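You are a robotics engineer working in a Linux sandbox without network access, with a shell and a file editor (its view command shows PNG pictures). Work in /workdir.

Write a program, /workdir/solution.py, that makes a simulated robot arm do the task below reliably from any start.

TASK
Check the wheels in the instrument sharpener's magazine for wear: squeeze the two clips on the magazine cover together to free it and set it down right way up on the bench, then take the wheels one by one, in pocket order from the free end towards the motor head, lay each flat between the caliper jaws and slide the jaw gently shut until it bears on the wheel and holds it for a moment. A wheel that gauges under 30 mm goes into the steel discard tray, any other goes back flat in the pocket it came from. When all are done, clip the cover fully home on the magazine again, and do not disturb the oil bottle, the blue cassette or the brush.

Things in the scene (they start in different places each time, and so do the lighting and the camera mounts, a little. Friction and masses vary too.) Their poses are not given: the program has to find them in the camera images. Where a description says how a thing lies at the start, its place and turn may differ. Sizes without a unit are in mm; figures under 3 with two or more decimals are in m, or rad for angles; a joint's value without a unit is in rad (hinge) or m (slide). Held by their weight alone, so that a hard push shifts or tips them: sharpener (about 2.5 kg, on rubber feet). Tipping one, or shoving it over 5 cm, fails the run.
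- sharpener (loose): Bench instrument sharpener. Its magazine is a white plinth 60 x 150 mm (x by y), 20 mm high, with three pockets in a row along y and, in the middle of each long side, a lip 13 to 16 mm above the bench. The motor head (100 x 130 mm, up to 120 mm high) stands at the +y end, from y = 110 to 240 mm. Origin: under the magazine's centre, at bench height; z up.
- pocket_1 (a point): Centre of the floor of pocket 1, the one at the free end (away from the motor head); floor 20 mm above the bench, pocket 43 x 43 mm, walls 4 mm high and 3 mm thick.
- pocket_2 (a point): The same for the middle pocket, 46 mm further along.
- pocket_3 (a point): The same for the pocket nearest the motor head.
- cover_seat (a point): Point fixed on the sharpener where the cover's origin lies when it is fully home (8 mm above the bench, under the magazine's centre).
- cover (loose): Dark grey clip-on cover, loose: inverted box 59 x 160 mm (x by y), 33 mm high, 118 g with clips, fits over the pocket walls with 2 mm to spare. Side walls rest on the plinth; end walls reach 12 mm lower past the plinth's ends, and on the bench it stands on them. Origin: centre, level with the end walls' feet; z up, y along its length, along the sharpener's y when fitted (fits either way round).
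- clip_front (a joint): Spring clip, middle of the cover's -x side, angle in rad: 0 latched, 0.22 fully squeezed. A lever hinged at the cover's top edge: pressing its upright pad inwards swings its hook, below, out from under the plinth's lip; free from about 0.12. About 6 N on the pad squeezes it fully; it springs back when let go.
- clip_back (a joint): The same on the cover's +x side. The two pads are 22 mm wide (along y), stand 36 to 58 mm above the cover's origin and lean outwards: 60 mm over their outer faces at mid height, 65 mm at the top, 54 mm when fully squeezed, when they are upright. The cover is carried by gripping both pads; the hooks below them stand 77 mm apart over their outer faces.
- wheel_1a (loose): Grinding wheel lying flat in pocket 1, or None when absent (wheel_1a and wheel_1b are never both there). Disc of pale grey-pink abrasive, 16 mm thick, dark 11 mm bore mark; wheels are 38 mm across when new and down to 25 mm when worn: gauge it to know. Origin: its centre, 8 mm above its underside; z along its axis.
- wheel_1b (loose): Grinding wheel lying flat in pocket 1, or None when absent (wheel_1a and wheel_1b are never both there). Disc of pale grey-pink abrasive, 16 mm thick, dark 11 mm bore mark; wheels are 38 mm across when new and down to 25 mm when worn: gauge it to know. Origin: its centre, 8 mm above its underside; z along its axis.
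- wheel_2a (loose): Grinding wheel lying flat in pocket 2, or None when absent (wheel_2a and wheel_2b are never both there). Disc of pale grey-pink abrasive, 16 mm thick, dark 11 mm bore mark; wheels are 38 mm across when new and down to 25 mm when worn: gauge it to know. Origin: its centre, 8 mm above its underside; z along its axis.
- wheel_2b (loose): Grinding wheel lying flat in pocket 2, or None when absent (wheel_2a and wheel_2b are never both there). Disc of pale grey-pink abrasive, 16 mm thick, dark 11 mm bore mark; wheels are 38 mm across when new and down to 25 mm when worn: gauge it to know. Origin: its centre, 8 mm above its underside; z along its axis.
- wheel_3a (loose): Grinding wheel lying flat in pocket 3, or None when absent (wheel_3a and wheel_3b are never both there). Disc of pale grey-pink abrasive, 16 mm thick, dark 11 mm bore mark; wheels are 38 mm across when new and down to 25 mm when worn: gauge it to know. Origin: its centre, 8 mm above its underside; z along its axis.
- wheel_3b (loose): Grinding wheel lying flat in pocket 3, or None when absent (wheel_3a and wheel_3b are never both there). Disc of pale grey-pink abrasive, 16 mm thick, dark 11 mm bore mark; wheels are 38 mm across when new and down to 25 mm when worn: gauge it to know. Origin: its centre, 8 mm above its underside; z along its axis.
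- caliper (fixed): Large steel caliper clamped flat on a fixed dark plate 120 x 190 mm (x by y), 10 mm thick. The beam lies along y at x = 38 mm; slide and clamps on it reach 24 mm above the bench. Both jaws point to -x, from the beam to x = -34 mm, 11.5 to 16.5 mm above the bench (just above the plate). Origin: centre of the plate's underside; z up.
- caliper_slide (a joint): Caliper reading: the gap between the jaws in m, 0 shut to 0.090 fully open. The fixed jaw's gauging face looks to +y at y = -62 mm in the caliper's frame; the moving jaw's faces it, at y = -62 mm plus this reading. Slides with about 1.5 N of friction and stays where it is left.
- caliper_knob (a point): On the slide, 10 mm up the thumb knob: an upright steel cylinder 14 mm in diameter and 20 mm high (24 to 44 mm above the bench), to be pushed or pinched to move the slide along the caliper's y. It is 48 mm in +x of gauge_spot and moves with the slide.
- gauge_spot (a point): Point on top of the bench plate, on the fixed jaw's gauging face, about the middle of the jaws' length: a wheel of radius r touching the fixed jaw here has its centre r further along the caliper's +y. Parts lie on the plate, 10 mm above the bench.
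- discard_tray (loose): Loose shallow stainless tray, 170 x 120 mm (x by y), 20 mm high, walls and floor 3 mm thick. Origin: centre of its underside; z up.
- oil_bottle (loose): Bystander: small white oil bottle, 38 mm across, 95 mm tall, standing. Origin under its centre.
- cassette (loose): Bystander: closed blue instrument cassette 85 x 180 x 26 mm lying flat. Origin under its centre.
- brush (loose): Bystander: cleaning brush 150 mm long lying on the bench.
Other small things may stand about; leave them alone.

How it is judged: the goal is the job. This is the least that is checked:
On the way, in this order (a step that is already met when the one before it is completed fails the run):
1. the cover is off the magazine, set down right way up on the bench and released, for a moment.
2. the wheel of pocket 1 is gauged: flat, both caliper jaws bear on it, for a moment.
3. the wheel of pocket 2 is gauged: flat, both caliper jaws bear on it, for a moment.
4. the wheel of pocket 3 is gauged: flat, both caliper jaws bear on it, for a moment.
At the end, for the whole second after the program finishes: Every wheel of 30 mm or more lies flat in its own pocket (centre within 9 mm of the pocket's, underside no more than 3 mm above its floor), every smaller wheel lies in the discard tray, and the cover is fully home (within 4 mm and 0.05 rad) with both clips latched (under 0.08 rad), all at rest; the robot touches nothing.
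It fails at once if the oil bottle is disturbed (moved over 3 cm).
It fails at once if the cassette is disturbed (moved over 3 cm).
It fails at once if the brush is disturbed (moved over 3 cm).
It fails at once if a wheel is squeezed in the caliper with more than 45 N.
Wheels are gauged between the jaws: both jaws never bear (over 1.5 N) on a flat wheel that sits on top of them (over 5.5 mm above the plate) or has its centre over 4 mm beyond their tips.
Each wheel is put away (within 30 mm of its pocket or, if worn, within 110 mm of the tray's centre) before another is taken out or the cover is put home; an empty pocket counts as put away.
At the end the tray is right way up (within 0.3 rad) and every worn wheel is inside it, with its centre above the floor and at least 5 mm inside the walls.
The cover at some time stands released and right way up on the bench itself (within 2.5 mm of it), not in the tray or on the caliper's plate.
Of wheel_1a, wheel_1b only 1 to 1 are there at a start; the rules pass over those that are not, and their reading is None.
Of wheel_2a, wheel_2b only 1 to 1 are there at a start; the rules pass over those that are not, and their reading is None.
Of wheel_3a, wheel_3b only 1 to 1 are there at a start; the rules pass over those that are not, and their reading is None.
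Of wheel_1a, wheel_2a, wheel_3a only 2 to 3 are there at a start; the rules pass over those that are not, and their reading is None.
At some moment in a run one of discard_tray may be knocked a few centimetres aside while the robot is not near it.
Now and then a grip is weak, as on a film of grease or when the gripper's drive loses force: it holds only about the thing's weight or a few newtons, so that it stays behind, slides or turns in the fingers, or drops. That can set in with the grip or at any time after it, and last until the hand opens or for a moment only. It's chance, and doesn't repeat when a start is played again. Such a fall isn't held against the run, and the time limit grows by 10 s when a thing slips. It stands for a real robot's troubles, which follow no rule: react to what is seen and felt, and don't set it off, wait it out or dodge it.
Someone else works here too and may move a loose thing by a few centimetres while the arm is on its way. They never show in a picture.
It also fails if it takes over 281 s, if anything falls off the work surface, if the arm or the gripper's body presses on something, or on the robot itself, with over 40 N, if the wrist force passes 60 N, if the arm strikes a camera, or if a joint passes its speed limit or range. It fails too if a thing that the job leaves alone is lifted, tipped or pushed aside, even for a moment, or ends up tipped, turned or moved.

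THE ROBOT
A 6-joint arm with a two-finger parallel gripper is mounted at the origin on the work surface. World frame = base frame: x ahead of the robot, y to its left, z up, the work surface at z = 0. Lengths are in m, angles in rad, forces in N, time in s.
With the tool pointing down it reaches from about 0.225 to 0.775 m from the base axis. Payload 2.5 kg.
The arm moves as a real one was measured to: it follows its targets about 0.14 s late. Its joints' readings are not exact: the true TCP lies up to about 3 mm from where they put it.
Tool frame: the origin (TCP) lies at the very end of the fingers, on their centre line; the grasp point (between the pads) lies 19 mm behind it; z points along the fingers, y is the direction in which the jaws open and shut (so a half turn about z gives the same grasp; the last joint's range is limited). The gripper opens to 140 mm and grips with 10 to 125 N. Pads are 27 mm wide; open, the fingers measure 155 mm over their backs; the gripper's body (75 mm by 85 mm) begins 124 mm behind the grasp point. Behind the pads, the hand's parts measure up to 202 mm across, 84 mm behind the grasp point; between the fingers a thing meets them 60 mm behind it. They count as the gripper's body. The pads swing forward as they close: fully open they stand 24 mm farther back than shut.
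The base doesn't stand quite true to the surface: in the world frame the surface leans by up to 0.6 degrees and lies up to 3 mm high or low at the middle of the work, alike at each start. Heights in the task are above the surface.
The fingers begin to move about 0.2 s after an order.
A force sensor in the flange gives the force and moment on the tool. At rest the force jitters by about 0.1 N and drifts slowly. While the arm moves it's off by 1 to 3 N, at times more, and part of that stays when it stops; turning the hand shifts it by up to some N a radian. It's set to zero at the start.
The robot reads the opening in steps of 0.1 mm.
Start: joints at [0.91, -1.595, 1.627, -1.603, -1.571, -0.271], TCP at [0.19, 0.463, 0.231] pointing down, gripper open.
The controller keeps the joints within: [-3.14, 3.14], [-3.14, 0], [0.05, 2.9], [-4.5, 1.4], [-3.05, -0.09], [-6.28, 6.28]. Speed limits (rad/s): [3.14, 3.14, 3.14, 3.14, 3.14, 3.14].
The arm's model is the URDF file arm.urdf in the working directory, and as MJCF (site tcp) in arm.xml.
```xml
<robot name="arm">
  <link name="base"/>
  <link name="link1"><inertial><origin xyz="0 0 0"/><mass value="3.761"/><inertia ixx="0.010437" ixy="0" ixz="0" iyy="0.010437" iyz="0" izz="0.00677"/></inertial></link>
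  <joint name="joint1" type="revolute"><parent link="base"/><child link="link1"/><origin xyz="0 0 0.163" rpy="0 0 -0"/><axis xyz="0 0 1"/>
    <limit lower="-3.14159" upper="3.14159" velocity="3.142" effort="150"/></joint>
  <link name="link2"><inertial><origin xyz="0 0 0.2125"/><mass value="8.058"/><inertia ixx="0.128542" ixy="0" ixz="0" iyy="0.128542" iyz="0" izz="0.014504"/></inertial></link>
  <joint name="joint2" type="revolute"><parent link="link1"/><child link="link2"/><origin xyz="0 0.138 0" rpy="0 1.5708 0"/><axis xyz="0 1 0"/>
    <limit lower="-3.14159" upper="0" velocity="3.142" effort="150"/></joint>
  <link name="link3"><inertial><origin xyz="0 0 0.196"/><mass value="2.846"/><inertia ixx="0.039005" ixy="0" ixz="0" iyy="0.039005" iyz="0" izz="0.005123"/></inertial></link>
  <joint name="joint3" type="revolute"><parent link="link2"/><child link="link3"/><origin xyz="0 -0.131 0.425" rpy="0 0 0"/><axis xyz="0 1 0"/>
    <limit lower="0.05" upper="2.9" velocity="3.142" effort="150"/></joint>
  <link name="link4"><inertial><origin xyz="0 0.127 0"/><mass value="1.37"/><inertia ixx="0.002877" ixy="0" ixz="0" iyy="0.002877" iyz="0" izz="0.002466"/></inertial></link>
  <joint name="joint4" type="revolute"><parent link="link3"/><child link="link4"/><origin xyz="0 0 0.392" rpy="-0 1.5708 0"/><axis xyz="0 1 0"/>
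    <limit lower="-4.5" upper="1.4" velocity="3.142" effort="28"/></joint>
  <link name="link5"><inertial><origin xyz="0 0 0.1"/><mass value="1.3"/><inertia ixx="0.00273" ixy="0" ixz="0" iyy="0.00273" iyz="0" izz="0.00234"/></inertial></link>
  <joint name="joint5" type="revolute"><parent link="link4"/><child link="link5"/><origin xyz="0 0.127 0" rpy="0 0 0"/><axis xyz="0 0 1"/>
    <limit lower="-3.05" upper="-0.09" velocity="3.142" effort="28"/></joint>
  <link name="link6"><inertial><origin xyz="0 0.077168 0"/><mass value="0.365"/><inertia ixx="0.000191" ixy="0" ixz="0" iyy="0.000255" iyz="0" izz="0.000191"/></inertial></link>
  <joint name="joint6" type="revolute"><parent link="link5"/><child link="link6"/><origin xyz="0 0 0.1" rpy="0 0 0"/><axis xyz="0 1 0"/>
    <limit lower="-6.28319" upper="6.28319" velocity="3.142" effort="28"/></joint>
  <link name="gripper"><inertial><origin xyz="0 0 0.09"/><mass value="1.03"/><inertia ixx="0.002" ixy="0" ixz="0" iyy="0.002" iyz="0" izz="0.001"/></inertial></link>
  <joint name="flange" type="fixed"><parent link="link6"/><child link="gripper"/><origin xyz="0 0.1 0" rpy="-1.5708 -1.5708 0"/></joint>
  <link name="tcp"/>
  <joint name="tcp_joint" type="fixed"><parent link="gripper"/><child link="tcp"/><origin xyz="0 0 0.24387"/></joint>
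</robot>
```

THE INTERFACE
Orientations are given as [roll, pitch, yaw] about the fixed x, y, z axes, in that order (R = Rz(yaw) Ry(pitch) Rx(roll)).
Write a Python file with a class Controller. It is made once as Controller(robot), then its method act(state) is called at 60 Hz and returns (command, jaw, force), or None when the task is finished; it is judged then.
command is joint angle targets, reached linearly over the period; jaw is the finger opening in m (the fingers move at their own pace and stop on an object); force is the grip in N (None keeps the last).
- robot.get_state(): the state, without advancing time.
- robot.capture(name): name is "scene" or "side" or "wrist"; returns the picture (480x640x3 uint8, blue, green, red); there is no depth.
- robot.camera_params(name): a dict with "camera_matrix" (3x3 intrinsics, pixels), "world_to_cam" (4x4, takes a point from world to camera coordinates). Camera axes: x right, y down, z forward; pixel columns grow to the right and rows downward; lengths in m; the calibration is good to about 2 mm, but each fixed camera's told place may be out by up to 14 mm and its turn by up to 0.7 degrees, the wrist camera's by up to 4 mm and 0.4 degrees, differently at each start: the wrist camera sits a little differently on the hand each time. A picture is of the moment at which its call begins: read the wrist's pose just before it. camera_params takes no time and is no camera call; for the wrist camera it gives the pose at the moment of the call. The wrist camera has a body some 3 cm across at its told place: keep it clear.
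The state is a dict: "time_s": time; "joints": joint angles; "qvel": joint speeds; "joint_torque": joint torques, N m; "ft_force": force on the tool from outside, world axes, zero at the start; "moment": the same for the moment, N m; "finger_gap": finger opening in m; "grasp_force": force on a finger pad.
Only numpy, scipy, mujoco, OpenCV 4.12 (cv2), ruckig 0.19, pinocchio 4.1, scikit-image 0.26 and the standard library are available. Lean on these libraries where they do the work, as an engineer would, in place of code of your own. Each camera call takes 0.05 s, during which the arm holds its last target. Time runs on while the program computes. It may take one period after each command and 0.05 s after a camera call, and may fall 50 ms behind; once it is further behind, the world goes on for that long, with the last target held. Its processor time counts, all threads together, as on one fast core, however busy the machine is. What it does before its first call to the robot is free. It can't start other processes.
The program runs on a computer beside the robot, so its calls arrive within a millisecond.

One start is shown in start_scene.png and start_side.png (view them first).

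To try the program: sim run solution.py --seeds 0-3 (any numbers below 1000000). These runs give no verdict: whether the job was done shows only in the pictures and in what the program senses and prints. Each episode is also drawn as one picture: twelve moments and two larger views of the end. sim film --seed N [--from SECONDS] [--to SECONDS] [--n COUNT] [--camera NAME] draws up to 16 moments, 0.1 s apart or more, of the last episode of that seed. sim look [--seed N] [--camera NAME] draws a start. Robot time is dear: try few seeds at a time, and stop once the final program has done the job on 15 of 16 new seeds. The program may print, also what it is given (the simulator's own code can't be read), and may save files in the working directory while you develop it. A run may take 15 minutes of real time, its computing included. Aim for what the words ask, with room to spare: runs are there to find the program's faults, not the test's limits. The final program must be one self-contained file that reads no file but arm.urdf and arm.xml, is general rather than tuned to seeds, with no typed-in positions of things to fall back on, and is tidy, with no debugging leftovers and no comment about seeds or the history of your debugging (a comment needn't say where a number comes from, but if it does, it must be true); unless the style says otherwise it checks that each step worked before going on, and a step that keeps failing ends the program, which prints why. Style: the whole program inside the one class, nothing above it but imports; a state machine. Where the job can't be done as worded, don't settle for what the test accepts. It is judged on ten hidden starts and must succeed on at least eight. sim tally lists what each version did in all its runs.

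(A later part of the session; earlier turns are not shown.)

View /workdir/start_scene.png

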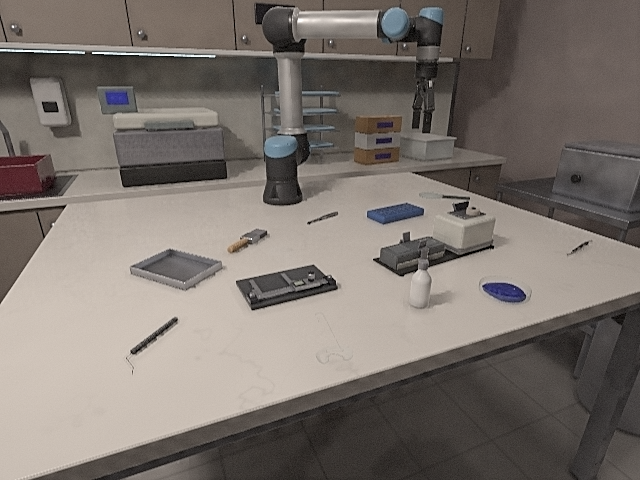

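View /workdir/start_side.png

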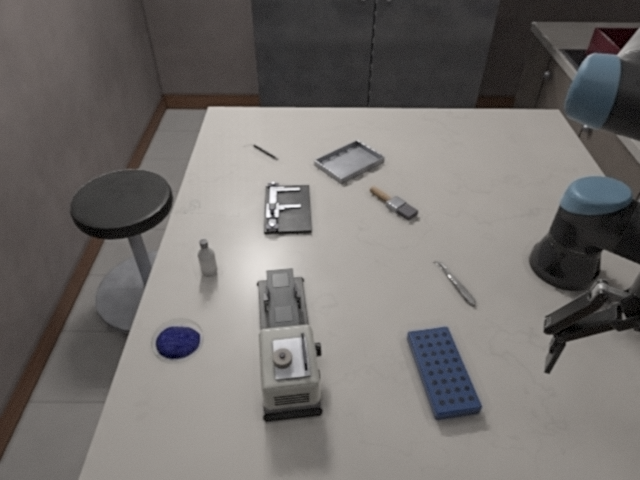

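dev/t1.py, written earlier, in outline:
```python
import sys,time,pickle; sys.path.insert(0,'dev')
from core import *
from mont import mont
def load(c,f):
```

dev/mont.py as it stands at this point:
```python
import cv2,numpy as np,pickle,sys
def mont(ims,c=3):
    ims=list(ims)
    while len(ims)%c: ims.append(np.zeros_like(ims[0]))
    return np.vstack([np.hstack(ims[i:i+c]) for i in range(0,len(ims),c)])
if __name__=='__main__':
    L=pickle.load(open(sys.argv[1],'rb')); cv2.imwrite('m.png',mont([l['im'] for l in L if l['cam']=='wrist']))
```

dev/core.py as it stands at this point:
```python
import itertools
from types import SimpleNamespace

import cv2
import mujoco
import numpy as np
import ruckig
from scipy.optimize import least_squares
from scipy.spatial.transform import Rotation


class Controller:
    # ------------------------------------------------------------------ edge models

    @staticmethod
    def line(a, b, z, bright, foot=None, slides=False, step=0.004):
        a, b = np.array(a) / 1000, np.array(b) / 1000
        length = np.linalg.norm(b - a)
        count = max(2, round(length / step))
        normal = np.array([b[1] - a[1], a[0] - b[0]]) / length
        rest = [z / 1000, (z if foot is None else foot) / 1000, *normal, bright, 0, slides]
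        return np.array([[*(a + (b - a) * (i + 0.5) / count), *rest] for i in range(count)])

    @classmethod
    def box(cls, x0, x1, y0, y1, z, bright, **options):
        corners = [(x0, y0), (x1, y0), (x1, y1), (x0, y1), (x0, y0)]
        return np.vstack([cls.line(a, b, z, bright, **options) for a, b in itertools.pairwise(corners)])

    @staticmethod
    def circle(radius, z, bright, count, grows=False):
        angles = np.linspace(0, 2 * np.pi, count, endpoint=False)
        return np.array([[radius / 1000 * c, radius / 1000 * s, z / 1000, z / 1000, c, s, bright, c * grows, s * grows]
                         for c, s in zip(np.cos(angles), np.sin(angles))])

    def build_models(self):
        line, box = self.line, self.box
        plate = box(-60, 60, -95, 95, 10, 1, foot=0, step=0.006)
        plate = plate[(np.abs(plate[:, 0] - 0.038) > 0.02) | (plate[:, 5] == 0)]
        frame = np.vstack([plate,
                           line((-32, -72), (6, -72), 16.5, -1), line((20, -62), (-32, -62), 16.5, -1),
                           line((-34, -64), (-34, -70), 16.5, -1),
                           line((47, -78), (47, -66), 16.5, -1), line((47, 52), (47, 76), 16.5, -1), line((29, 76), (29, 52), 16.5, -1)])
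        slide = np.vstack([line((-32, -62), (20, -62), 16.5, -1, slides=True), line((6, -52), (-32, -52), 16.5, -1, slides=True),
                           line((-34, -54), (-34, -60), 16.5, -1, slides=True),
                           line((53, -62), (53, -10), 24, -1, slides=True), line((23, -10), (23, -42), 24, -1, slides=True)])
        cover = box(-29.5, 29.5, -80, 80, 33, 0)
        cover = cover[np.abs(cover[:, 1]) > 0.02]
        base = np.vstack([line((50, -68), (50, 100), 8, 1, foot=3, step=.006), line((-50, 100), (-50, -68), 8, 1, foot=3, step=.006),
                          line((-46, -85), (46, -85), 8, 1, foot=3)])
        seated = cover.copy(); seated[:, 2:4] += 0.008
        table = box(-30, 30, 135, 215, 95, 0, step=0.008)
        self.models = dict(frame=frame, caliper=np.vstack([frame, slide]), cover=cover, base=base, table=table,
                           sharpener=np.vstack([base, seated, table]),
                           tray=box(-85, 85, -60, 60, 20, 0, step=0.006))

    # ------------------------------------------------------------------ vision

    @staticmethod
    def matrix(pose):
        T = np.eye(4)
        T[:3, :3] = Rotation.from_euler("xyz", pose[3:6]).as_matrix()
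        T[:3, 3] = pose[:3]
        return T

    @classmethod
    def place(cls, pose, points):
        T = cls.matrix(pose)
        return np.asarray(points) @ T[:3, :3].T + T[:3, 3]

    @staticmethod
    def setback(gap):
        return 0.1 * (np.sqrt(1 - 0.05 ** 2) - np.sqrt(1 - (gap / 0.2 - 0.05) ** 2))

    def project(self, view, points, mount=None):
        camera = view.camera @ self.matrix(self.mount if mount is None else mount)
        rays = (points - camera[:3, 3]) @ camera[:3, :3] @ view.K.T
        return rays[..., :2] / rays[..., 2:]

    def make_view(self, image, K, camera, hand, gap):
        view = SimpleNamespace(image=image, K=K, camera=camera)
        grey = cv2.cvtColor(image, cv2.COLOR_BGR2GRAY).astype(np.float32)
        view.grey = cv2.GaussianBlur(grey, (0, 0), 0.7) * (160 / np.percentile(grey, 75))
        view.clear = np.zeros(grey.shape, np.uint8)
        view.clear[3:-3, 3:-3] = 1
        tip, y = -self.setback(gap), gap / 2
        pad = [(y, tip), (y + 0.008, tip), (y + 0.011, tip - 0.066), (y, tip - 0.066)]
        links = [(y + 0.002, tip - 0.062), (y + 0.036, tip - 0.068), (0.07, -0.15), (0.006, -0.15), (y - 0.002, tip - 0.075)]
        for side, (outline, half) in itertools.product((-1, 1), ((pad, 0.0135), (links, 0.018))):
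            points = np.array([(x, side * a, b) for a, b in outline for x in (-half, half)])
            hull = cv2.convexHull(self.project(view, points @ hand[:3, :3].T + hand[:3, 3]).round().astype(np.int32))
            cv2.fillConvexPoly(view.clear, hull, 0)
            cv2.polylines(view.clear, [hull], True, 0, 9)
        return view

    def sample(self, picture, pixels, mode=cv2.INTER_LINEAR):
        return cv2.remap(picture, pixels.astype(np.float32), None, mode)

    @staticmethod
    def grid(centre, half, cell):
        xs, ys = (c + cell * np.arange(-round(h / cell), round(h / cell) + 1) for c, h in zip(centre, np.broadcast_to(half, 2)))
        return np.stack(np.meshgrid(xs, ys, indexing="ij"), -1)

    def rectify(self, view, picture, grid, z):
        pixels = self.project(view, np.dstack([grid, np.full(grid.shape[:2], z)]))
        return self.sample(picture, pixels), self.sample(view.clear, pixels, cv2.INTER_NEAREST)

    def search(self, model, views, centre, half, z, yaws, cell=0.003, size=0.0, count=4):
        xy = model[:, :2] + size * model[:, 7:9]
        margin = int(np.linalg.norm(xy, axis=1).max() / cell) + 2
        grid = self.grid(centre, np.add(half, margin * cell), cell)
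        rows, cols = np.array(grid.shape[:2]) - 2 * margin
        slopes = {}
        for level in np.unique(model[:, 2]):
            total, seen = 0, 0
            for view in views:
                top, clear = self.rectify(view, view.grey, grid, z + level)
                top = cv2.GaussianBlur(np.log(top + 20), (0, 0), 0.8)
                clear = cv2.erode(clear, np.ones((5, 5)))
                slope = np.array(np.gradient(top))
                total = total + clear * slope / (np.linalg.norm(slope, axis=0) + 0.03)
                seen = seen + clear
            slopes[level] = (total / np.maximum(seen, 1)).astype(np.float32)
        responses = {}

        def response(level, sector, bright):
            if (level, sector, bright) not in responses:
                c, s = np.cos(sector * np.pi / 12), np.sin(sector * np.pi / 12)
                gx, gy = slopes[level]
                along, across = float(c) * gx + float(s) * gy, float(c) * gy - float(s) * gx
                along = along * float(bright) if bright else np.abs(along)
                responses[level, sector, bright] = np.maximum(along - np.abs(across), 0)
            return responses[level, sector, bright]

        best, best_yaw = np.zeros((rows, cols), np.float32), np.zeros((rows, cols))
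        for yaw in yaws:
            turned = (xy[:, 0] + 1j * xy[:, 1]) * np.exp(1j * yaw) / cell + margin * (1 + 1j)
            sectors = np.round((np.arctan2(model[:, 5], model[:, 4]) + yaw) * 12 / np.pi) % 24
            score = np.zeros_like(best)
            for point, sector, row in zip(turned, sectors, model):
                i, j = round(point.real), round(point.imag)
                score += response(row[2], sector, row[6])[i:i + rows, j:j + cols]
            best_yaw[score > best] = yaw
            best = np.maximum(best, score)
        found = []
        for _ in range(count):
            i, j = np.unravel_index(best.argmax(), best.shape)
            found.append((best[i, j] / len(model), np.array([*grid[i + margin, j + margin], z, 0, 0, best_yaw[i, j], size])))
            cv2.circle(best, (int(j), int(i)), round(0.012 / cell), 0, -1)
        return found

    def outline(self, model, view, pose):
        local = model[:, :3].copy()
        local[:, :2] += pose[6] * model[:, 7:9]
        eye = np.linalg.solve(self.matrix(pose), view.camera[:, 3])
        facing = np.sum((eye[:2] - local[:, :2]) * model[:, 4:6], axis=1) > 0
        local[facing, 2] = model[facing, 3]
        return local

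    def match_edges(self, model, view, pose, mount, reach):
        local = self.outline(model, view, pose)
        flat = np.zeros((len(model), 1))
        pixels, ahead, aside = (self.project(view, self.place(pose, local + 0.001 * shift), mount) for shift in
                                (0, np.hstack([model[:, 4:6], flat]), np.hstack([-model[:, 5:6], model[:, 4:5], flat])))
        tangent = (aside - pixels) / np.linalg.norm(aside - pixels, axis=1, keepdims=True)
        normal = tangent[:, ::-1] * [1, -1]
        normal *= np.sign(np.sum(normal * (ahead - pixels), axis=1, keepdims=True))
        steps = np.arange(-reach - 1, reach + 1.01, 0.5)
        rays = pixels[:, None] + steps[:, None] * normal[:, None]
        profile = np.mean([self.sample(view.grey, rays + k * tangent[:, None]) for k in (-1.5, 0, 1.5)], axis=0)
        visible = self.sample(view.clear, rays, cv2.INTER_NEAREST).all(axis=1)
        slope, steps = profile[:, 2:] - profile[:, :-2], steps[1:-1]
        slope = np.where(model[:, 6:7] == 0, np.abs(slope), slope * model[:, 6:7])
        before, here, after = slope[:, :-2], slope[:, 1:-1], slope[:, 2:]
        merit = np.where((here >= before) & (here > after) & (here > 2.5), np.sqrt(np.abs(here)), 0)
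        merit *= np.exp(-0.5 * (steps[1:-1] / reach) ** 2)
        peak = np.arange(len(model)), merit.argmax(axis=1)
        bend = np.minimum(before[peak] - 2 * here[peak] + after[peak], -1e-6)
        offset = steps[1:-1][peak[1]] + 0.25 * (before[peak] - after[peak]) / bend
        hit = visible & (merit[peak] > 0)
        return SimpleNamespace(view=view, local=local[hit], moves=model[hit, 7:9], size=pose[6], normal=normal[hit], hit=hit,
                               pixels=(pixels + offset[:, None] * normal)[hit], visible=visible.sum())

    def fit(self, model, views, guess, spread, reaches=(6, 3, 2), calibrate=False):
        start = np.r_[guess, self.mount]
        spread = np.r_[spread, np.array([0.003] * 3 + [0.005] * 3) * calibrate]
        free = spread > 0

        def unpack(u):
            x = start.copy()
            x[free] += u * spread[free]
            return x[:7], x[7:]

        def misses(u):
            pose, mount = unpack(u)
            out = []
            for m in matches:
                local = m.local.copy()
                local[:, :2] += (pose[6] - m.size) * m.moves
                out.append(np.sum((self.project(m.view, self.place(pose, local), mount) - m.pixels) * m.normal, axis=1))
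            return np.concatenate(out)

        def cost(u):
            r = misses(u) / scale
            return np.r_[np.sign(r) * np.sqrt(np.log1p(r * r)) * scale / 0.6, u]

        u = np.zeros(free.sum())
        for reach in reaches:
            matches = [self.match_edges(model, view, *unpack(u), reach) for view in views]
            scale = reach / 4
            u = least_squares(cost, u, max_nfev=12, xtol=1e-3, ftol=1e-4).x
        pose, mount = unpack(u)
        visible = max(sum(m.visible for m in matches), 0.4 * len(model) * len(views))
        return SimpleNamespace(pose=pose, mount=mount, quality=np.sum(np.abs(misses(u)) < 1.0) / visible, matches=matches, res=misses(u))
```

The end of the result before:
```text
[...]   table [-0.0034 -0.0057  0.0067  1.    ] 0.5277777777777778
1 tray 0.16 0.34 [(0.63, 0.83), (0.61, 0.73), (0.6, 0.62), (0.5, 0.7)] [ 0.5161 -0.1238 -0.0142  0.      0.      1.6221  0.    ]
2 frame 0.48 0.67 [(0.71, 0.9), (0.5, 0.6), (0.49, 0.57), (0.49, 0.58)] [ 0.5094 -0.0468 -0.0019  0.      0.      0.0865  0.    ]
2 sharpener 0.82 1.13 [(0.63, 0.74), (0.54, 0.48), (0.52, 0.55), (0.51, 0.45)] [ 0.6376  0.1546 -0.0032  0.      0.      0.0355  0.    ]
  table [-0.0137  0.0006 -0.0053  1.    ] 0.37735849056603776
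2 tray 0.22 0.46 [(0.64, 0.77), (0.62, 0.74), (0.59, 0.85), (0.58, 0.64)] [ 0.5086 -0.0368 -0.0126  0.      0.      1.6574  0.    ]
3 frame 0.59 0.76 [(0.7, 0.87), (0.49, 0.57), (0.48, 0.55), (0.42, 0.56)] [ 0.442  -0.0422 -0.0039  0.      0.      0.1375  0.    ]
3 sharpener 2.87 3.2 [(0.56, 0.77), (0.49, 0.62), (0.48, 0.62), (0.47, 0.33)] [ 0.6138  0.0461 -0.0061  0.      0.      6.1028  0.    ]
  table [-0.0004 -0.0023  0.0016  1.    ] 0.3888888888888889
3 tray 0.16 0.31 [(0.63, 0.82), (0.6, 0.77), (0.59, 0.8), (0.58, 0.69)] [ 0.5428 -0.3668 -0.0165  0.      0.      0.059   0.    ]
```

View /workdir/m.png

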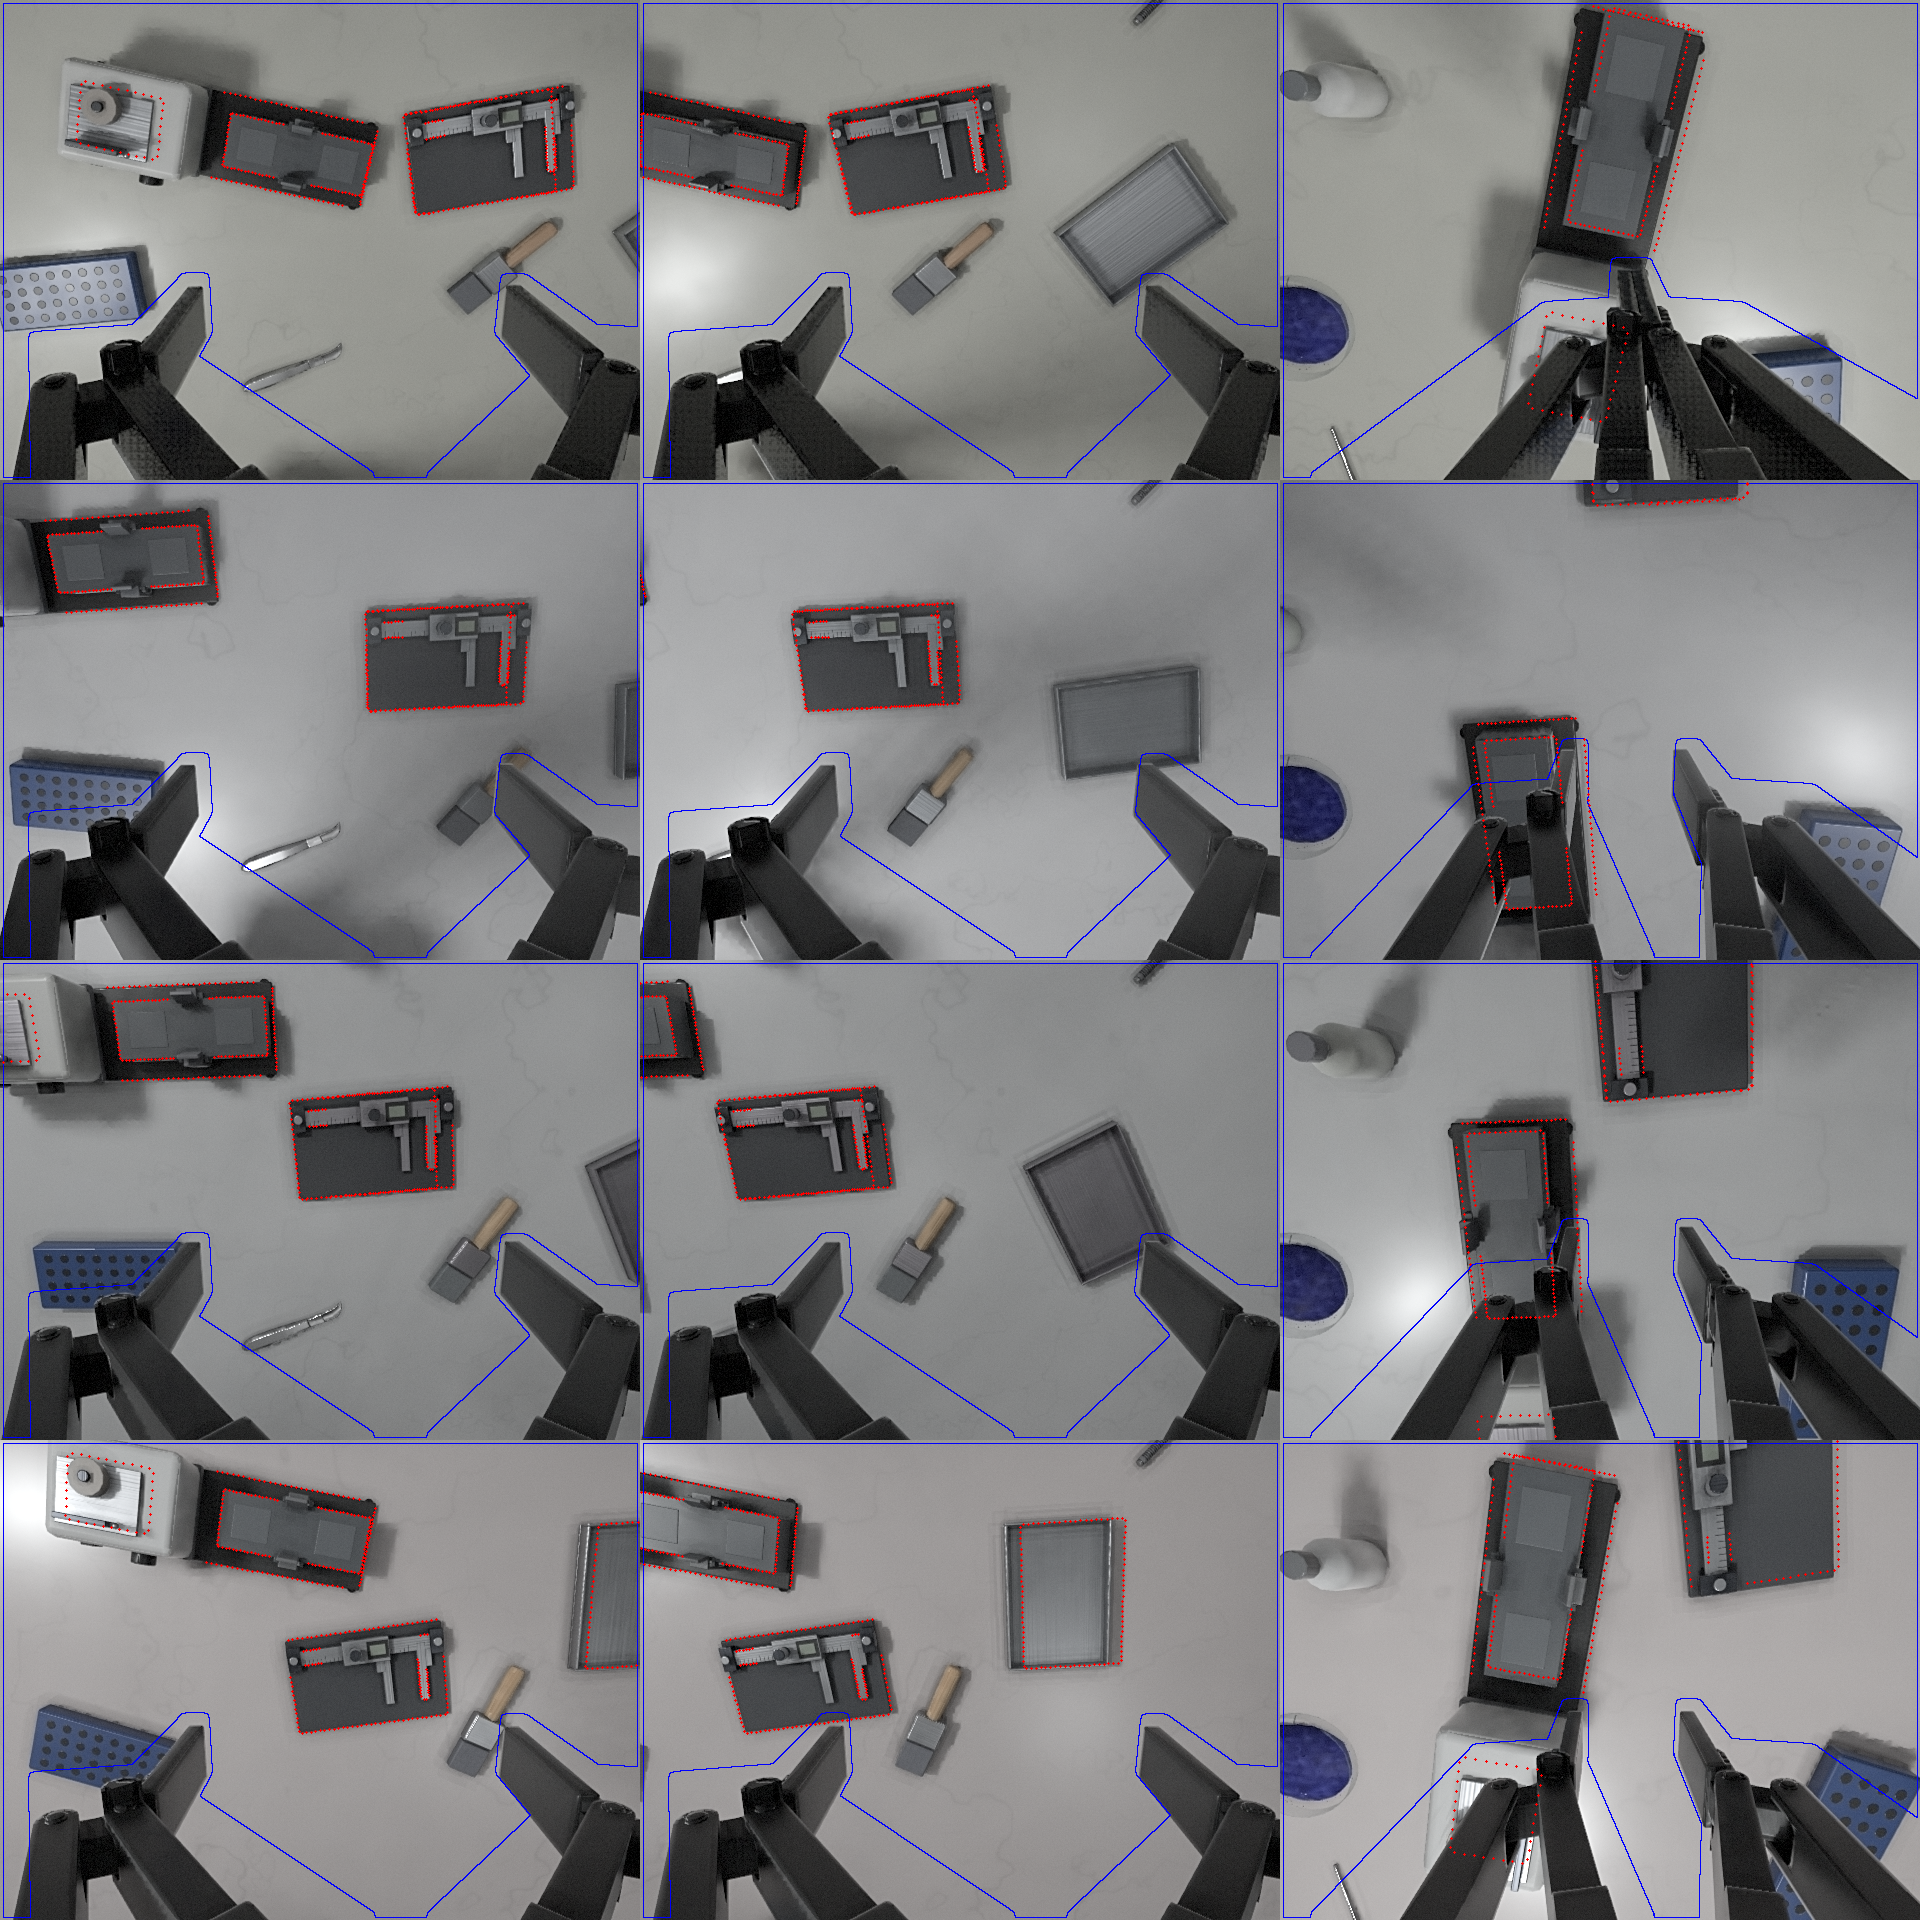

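```bash
cd /workdir; cat > dev/t2.py <<'E'
import sys; sys.path.insert(0,'dev')
from t1 import *
cv2.setNumThreads(1)
c=Controller(); c.mount=np.zeros(6); c.build_models(); V=load(c,'data/s0.pkl')
g=np.array([ 0.5479,-0.1844,-0.0032,0,0,0.1739,0.028])
for vs in ([1,2,3,4],[1,2,3,4,6,7]):
    r=c.fit(c.models['caliper'],[V[i] for i in vs],g,[.01,.01,.004,.006,.006,.05,.003],reaches=(10,6,3,2),calibrate=True)
    print(r.pose,r.mount,r.quality,np.median(abs(r.res)))
c.mount=r.mount
for i in (1,2,3,4):
    q=c.fit(c.models['caliper'],[V[i]],r.pose,[.01,.01,.004,0,0,.05,.003]); print(i,q.pose,q.quality,np.median(abs(q.res)))
g=np.array([ 0.5465,0.0425,-0.003,*r.pose[3:5],6.0706,0])
for i in (0,1,3,5,6,7,8):
    q=c.fit(c.models['base'],[V[i]],g,[.01,.01,.004,0,0,.05,0],reaches=(10,6,3,2));q2=c.fit(c.models['cover'],[V[i]],g+[0,0,.008,0,0,0,0],[.01,.01,.004,0,0,.05,0],reaches=(10,6,3,2)); print(i,q.pose,round(q.quality,2),q2.pose,round(q2.quality,2))
p=q2.pose-[0,0,.008,0,0,0,0]
out=[]
for z in (.08,.09,.1,.11):
    G=c.grid((0,.175),.07,.0004); W=c.place(p,np.dstack([G,np.full(G.shape[:2],z)]).reshape(-1,3)).reshape(*G.shape[:2],3)
    out.append(np.dstack([c.sample(V[i].grey,c.project(V[i],W)) for i in (0,1,5)]).clip(0,255).astype(np.uint8))
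cv2.imwrite('m.png',np.hstack(out))
E
python3 dev/t2.py
```

View /workdir/m.png

```text
[ 0.5516 -0.1866 -0.0023 -0.0044  0.0047  0.1711  0.0284] [-0.0006 -0.0049 -0.0007 -0.0017  0.0045  0.0043] 0.9449838187702265 0.16081557869202373
[ 0.5515 -0.1866 -0.002   0.0005  0.0022  0.1709  0.0286] [-0.0005 -0.0047 -0.0006 -0.0015  0.0044  0.0042] 0.9301972685887708 0.17745734679538094
1 [ 0.5516 -0.1867 -0.0025  0.0005  0.0022  0.1708  0.0286] 0.8920454545454546 0.1331352646747182
2 [ 0.5516 -0.187  -0.0021  0.0005  0.0022  0.1711  0.0288] 0.9488636363636364 0.13733759141931687
3 [ 0.5515 -0.1863 -0.0015  0.0005  0.0022  0.1706  0.0284] 0.9476744186046512 0.19396326557164906
4 [ 0.5514 -0.1863 -0.0013  0.0005  0.0022  0.1719  0.0286] 1.0 0.1581193999983919
0 [ 0.5499  0.0401 -0.0057  0.0005  0.0022  6.068   0.    ] 0.8 [0.5501 0.0407 0.006  0.0005 0.0022 6.0678 0.    ] 0.98
1 [ 0.5505  0.0392 -0.0052  0.0005  0.0022  6.068   0.    ] 0.99 [0.5511 0.039  0.0104 0.0005 0.0022 6.0657 0.    ] 0.94
3 [ 0.5502  0.0401 -0.0055  0.0005  0.0022  6.0675  0.    ] 0.95 [0.5469 0.0401 0.0069 0.0005 0.0022 6.125  0.    ] 0.43
5 [ 0.55    0.0393 -0.0053  0.0005  0.0022  6.0696  0.    ] 0.91 [0.5478 0.0444 0.0191 0.0005 0.0022 6.0707 0.    ] 1.0
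6 [ 0.5498  0.0393 -0.006   0.0005  0.0022  6.067   0.    ] 0.76 [0.5515 0.0428 0.0112 0.0005 0.0022 6.0751 0.    ] 0.72
7 [ 0.5491  0.0371 -0.0056  0.0005  0.0022  6.0684  0.    ] 0.94 [0.5495 0.04   0.0064 0.0005 0.0022 6.0671 0.    ] 1.0
8 [ 0.5491  0.0371 -0.0055  0.0005  0.0022  6.0683  0.    ] 0.94 [0.5495 0.04   0.0064 0.0005 0.0022 6.067  0.    ] 0.99
```

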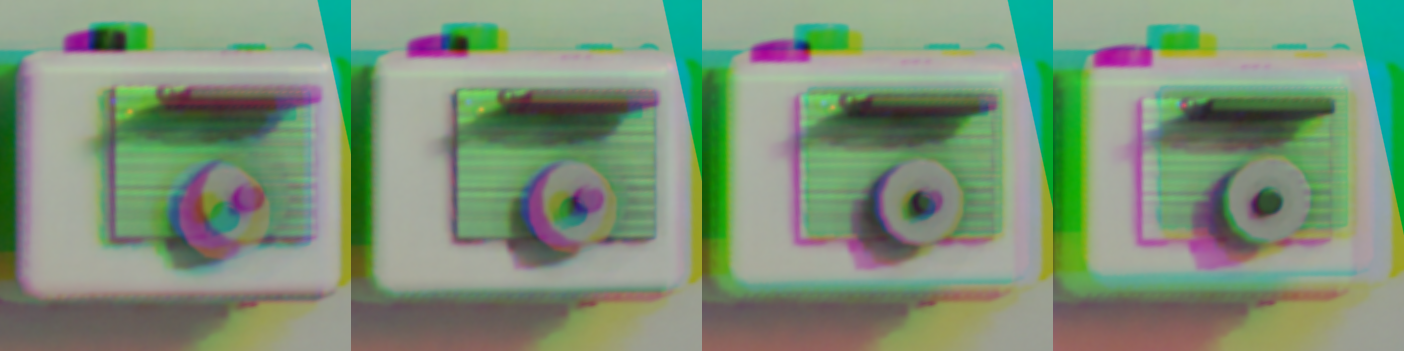

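```bash
cd /workdir; sed -i 's/table = box(-30, 30, 135, 215, 95, 0, step=0.008)/table = box(-34, 26, 146, 226, 88, 0, step=0.008)/' dev/core.py
cat > dev/exp1.py <<'E'

    def __init__(self, robot):
        cv2.setNumThreads(1)
        self.robot=robot; self.arm=mujoco.MjModel.from_xml_path('arm.xml'); self.data=mujoco.MjData(self.arm)
        self.mount=np.zeros(6); self.build_models(); self.planner=ruckig.Ruckig(4)
        self.state=robot.get_state(); self.joints=np.array(self.state['joints'])
        T=self.hand(self.joints); self.target=np.r_[T[:3,3],np.arctan2(T[1,0],T[0,0])]
        self.jaw,self.grip=0.14,20; self.log=[]; self.pics=[]; self.tag=''
        self.g=self.run(); np.set_printoptions(precision=4,suppress=True,linewidth=150)
    def hand(self,q):
        self.data.qpos[:]=q; mujoco.mj_kinematics(self.arm,self.data)
        T=np.eye(4); T[:3,:3]=self.data.site_xmat[0].reshape(3,3); T[:3,3]=self.data.site_xpos[0]; return T
    def solve(self):
        R=Rotation.from_euler('xyz',[np.pi,0,self.target[3]]).as_matrix(); J=np.zeros((6,6))
        for i in range(3):
            T=self.hand(self.joints); e=np.r_[self.target[:3]-T[:3,3],Rotation.from_matrix(R@T[:3,:3].T).as_rotvec()]
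            mujoco.mj_comPos(self.arm,self.data); mujoco.mj_jacSite(self.arm,self.data,J[:3],J[3:],0); self.joints=self.joints+np.linalg.solve(J,e)
    def act(self,st):
        import pickle,os
        self.state=st; self.tcp=self.hand(st['joints'])[:3,3]
        self.log.append((self.tag,st,self.tcp,self.target.copy(),self.jaw))
        try: next(self.g)
        except StopIteration:
            k=0
            while os.path.exists(f'data/e{k}.pkl'): k+=1
            pickle.dump(self.pics,open(f'data/e{k}.pkl','wb'));pickle.dump(self.log,open(f'data/l{k}.pkl','wb')); print('saved',k)
            return None
        self.solve(); return self.joints,self.jaw,self.grip
    def wait(self,t):
        for i in range(round(t*60)): yield
    def move(self,p,yaw=None,speed=.3,stop=None,settle=.4):
        i=ruckig.InputParameter(4); i.current_position=list(self.target); i.target_position=[*p,self.target[3] if yaw is None else yaw]
        i.max_velocity=[speed]*3+[1.6]; i.max_acceleration=[.8]*3+[4]; i.max_jerk=[5]*3+[25]; i.synchronization=ruckig.Synchronization.Phase
        tr=ruckig.Trajectory(4); self.planner.calculate(i,tr)
        for k in range(1,int(tr.duration*60)+2):
            self.target=np.array(tr.at_time(min(k/60,tr.duration))[0]); yield
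            if stop and stop(): return True
        yield from self.wait(settle)
    def look(self):
        st=self.robot.get_state(); P=self.robot.camera_params('wrist'); im=self.robot.capture('wrist'); T=self.hand(st['joints'])
        self.pics.append(dict(cam='wrist',im=im,T=T,K=P['camera_matrix'],W=P['world_to_cam'],st=st,tag=self.tag))
        return self.make_view(im,P['camera_matrix'],np.linalg.inv(P['world_to_cam']),T,st['finger_gap'])
    def touch(self,p,speed,F):
        f0=self.state['ft_force'].copy(); d=p-self.target[:3]; d/=np.linalg.norm(d)
        r=yield from self.move(p,speed=speed,stop=lambda:-(self.state['ft_force']-f0)@d>F)
        at=self.tcp.copy()
        if r: self.target[:3]=self.target[:3]+d*((at-self.target[:3])@d)
        yield from self.wait(.7)
        print(self.tag,r,at,self.tcp,self.state['ft_force']-f0)
        return at
    def run(self):
        V=[]
        for y in (.25,0,-.25):
            yield from self.move([.5,y,.33],0); V.append(self.look())
        M=self.models; S=[.01,.01,.004,0,0,.05,0]
        cal=self.search(M['frame'],V,(.55,0),(.25,.5),0,np.arange(0,6.28,.05))[0][1]; cal=self.fit(M['frame'],V,cal,S).pose
        sh=self.search(M['sharpener'],V,(.55,0),(.25,.5),0,np.arange(0,6.28,.05))[0][1]; sh=self.fit(M['sharpener'],V,sh,S).pose
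        cal[5]=(cal[5]+np.pi)%(2*np.pi)-np.pi; sh[5]=(sh[5]+np.pi)%(2*np.pi)-np.pi
        C=[]; self.jaw=.0; self.tag='cal'
        for a in (0,-np.pi/2,-np.pi):
            y=cal[5]+a; yield from self.move(cal[:3]+[-.075*np.cos(y),-.075*np.sin(y),.14],y); C.append(self.look())
        r=self.fit(M['frame'],C+V[1:],cal,[.01,.01,.004,.006,.006,.05,0],reaches=(12,6,3,2),calibrate=True); cal=r.pose; self.mount=r.mount; print('cal',cal,r.mount,r.quality,np.median(abs(r.res)))
        for v in C: q=self.fit(M['frame'],[v],cal,S); print('  ',q.pose,q.quality)
        s=max((self.fit(M['caliper'],C[-1:],np.r_[cal[:6],s],[.001,.001,.001,0,0,.01,.003],reaches=(4,2)) for s in np.arange(0,.09,.005)),key=lambda r:r.quality); print('slide',s.pose,s.quality); s=s.pose[6]
        for sp in (.005,.012):
            self.tag=f'touch{sp}'
            yield from self.move(self.place(cal,[-.02,.04,.02])); at=yield from self.touch(self.place(cal,[-.02,.04,.0]),sp,5)
            dz=at[2]-self.place(cal,[-.02,.04,.01])[2]; print('dz',dz)
        self.mount[2]-=dz; cal[2]+=dz; self.tag='knob'
        yield from self.move(self.place(cal,[-.02,.04,.06]),settle=0); self.jaw=.024
        yield from self.move(self.place(cal,[.038,s-.022,.06])); self.look()
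        yield from self.move(self.place(cal,[.038,s-.022,.031]),speed=.03); self.look(); self.tag='shut'
        yield from self.touch(self.place(cal,[.038,-.035,.031]),.005,7); self.look();self.tag='open'
        yield from self.touch(self.place(cal,[.038,.055-.022+.005,.031]),.03,12); self.look()
        yield from self.move(self.target[:3]+[0,0,.1],settle=0); self.jaw=.085; self.tag='cover'
        y=sh[5]-np.pi/2
        yield from self.move(self.place(sh,[0,.02,.14]),y); yield from self.move(self.place(sh,[0,.03,.10]),y)
        r=self.fit(M['cover'],[self.look()],np.r_[sh[:2],cal[2]+.008,cal[3:5]*0,sh[5:]],S,reaches=(12,6,3,2)); cv=r.pose; print('cover',cv,r.quality)
        y=cv[5]-np.pi/2
        yield from self.move(self.place(cv,[0,0,.07]),y); r=self.fit(M['cover'],[self.look()],cv,S); print('cover',r.pose,r.quality)
        yield from self.move(self.place(cv,[0,0,.0375]),speed=.03); r=self.fit(M['cover'],[self.look()],cv,S); print('cover',r.pose,r.quality)
        self.tag='squeeze'; self.grip=25
        for j in np.arange(.07,.045,-.0002): self.jaw=j; yield
        yield from self.wait(.6); self.look(); self.tag='lift'
        yield from self.touch(self.target[:3]+[0,0,.05],.03,12); self.look()
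        self.tag='carry'; home=self.target.copy()
        yield from self.move(self.place(cv,[-.11,-.0,.0875])); self.look(); self.tag='park'
        yield from self.move(self.place(cv,[-.11,-.0,.04])); yield from self.touch(self.target[:3]-[0,0,.02],.008,5)
        self.tag='release'; self.jaw=.085; yield from self.wait(1); self.look()
        yield from self.move(self.target[:3]+[0,0,.06]); self.look(); self.tag='mag'; self.jaw=.055
        yield from self.move(self.place(cv,[0,.05,.09])); self.look()
        yield from self.move(self.place(cv,[0,0,.07])); self.look()
        yield from self.move(self.place(cv,[0,-.046,.05])); self.look()
        yield from self.move(self.place(cv,[0,-.046,.019]),speed=.03); self.look(); self.tag='wheel'; self.jaw=0; self.grip=15
        yield from self.wait(1.2); self.look()
        yield from self.move(self.target[:3]+[0,0,.04]); self.look()
        yield from self.move(self.place(cal,[-.01,-.038,.065]),cal[5]-np.pi/2); self.look()
        yield from self.move(self.place(cal,[-.01,-.038,.023])); self.tag='lay'; yield from self.touch(self.target[:3]-[0,0,.012],.005,4); self.look()
        self.jaw=self.state['finger_gap']+.008; yield from self.wait(.7); self.look()
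        yield from self.move(self.place(cal,[-.01,-.038,.065])); self.look(); self.jaw=.024; self.tag='knob2'
        yield from self.move(self.place(cal,[.038,.033,.065]),cal[5]-np.pi); self.look()
        yield from self.move(self.place(cal,[.038,.033,.031]),speed=.03); self.tag='gauge'
        yield from self.touch(self.place(cal,[.038,-.01,.031]),.005,7); self.look(); self.tag='end'
        yield from self.move(self.place(cal,[.038,.033,.031]),speed=.03); self.look()
E
cat dev/core.py dev/exp1.py > dev/run1.py; time sim run dev/run1.py --seeds 1; python3 dev/mont.py data/e0.pkl
```

```text
seed 1: ran (80.76 s, 2.27 s of it while the program computed)
  peaks (forces smoothed over 0.04 s; joint_speed as a share of its limit): {'wrist_N': 18.87, 'joint_speed': 0.57}; upsets: ['discard_tray knocked at 39.9 s']
  printed:
    cal [ 0.5197 -0.1383 -0.0029 -0.0012  0.001   0.051   0.    ] [ 0.0037 -0.0036 -0.0008 -0.001   0.0001  0.0027] 1.0 0.11978294858577065
       [ 0.5197 -0.1383 -0.0027 -0.0012  0.001   0.0516  0.    ] 1.0
       [ 0.5198 -0.1383 -0.0027 -0.0012  0.001   0.051   0.    ] 1.0
       [ 0.5197 -0.1383 -0.003  -0.0012  0.001   0.0508  0.    ] 1.0
    slide [ 0.5197 -0.1383 -0.003  -0.0012  0.001   0.0508  0.03  ] 1.0
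    touch0.005 True [ 0.4977 -0.0994  0.0098] [ 0.4977 -0.0994  0.0098] [-1.0932 -0.2059  1.5909]
    dz 0.002702778818164617
    touch0.012 True [ 0.4977 -0.0994  0.0097] [ 0.4977 -0.0994  0.0098] [-0.8341 -0.1362  3.0938]
    dz 0.0026402020087116316
    shut True [ 0.559  -0.1612  0.0307] [ 0.559  -0.1608  0.0308] [-0.1205  3.0161  1.1816]
    open None [ 0.5557 -0.0986  0.0306] [ 0.5557 -0.0986  0.0306] [ 0.198  -5.1125 -3.3138]
    cover [ 0.63    0.2187  0.0105 -0.      0.      0.0621  0.    ] 1.0
    cover [ 0.6299  0.2194  0.009  -0.      0.      0.0623  0.    ] 0.9444444444444444
    cover [ 0.6297  0.2195  0.0086 -0.      0.      0.0618  0.    ] 0.9390243902439024
    lift True [0.6299 0.2186 0.08  ] [0.6299 0.2187 0.0798] [  2.62     0.0869 -10.5889]
    park True [0.5201 0.2118 0.0407] [0.5202 0.2118 0.0408] [ 0.1465 -0.0921  1.3054]
    lay True [ 0.5117 -0.1767  0.0205] [ 0.5118 -0.1768  0.0206] [0.1122 0.0981 1.1396]
    gauge True [ 0.5577 -0.1355  0.0307] [ 0.5577 -0.135   0.0307] [-0.1198  3.2961  1.4034]
    saved 0
seed 1 drawn, picture: /workdir/pics/film_7_1.png
1 run

real	3m40.268s
user	0m0.050s
sys	0m0.060s
```

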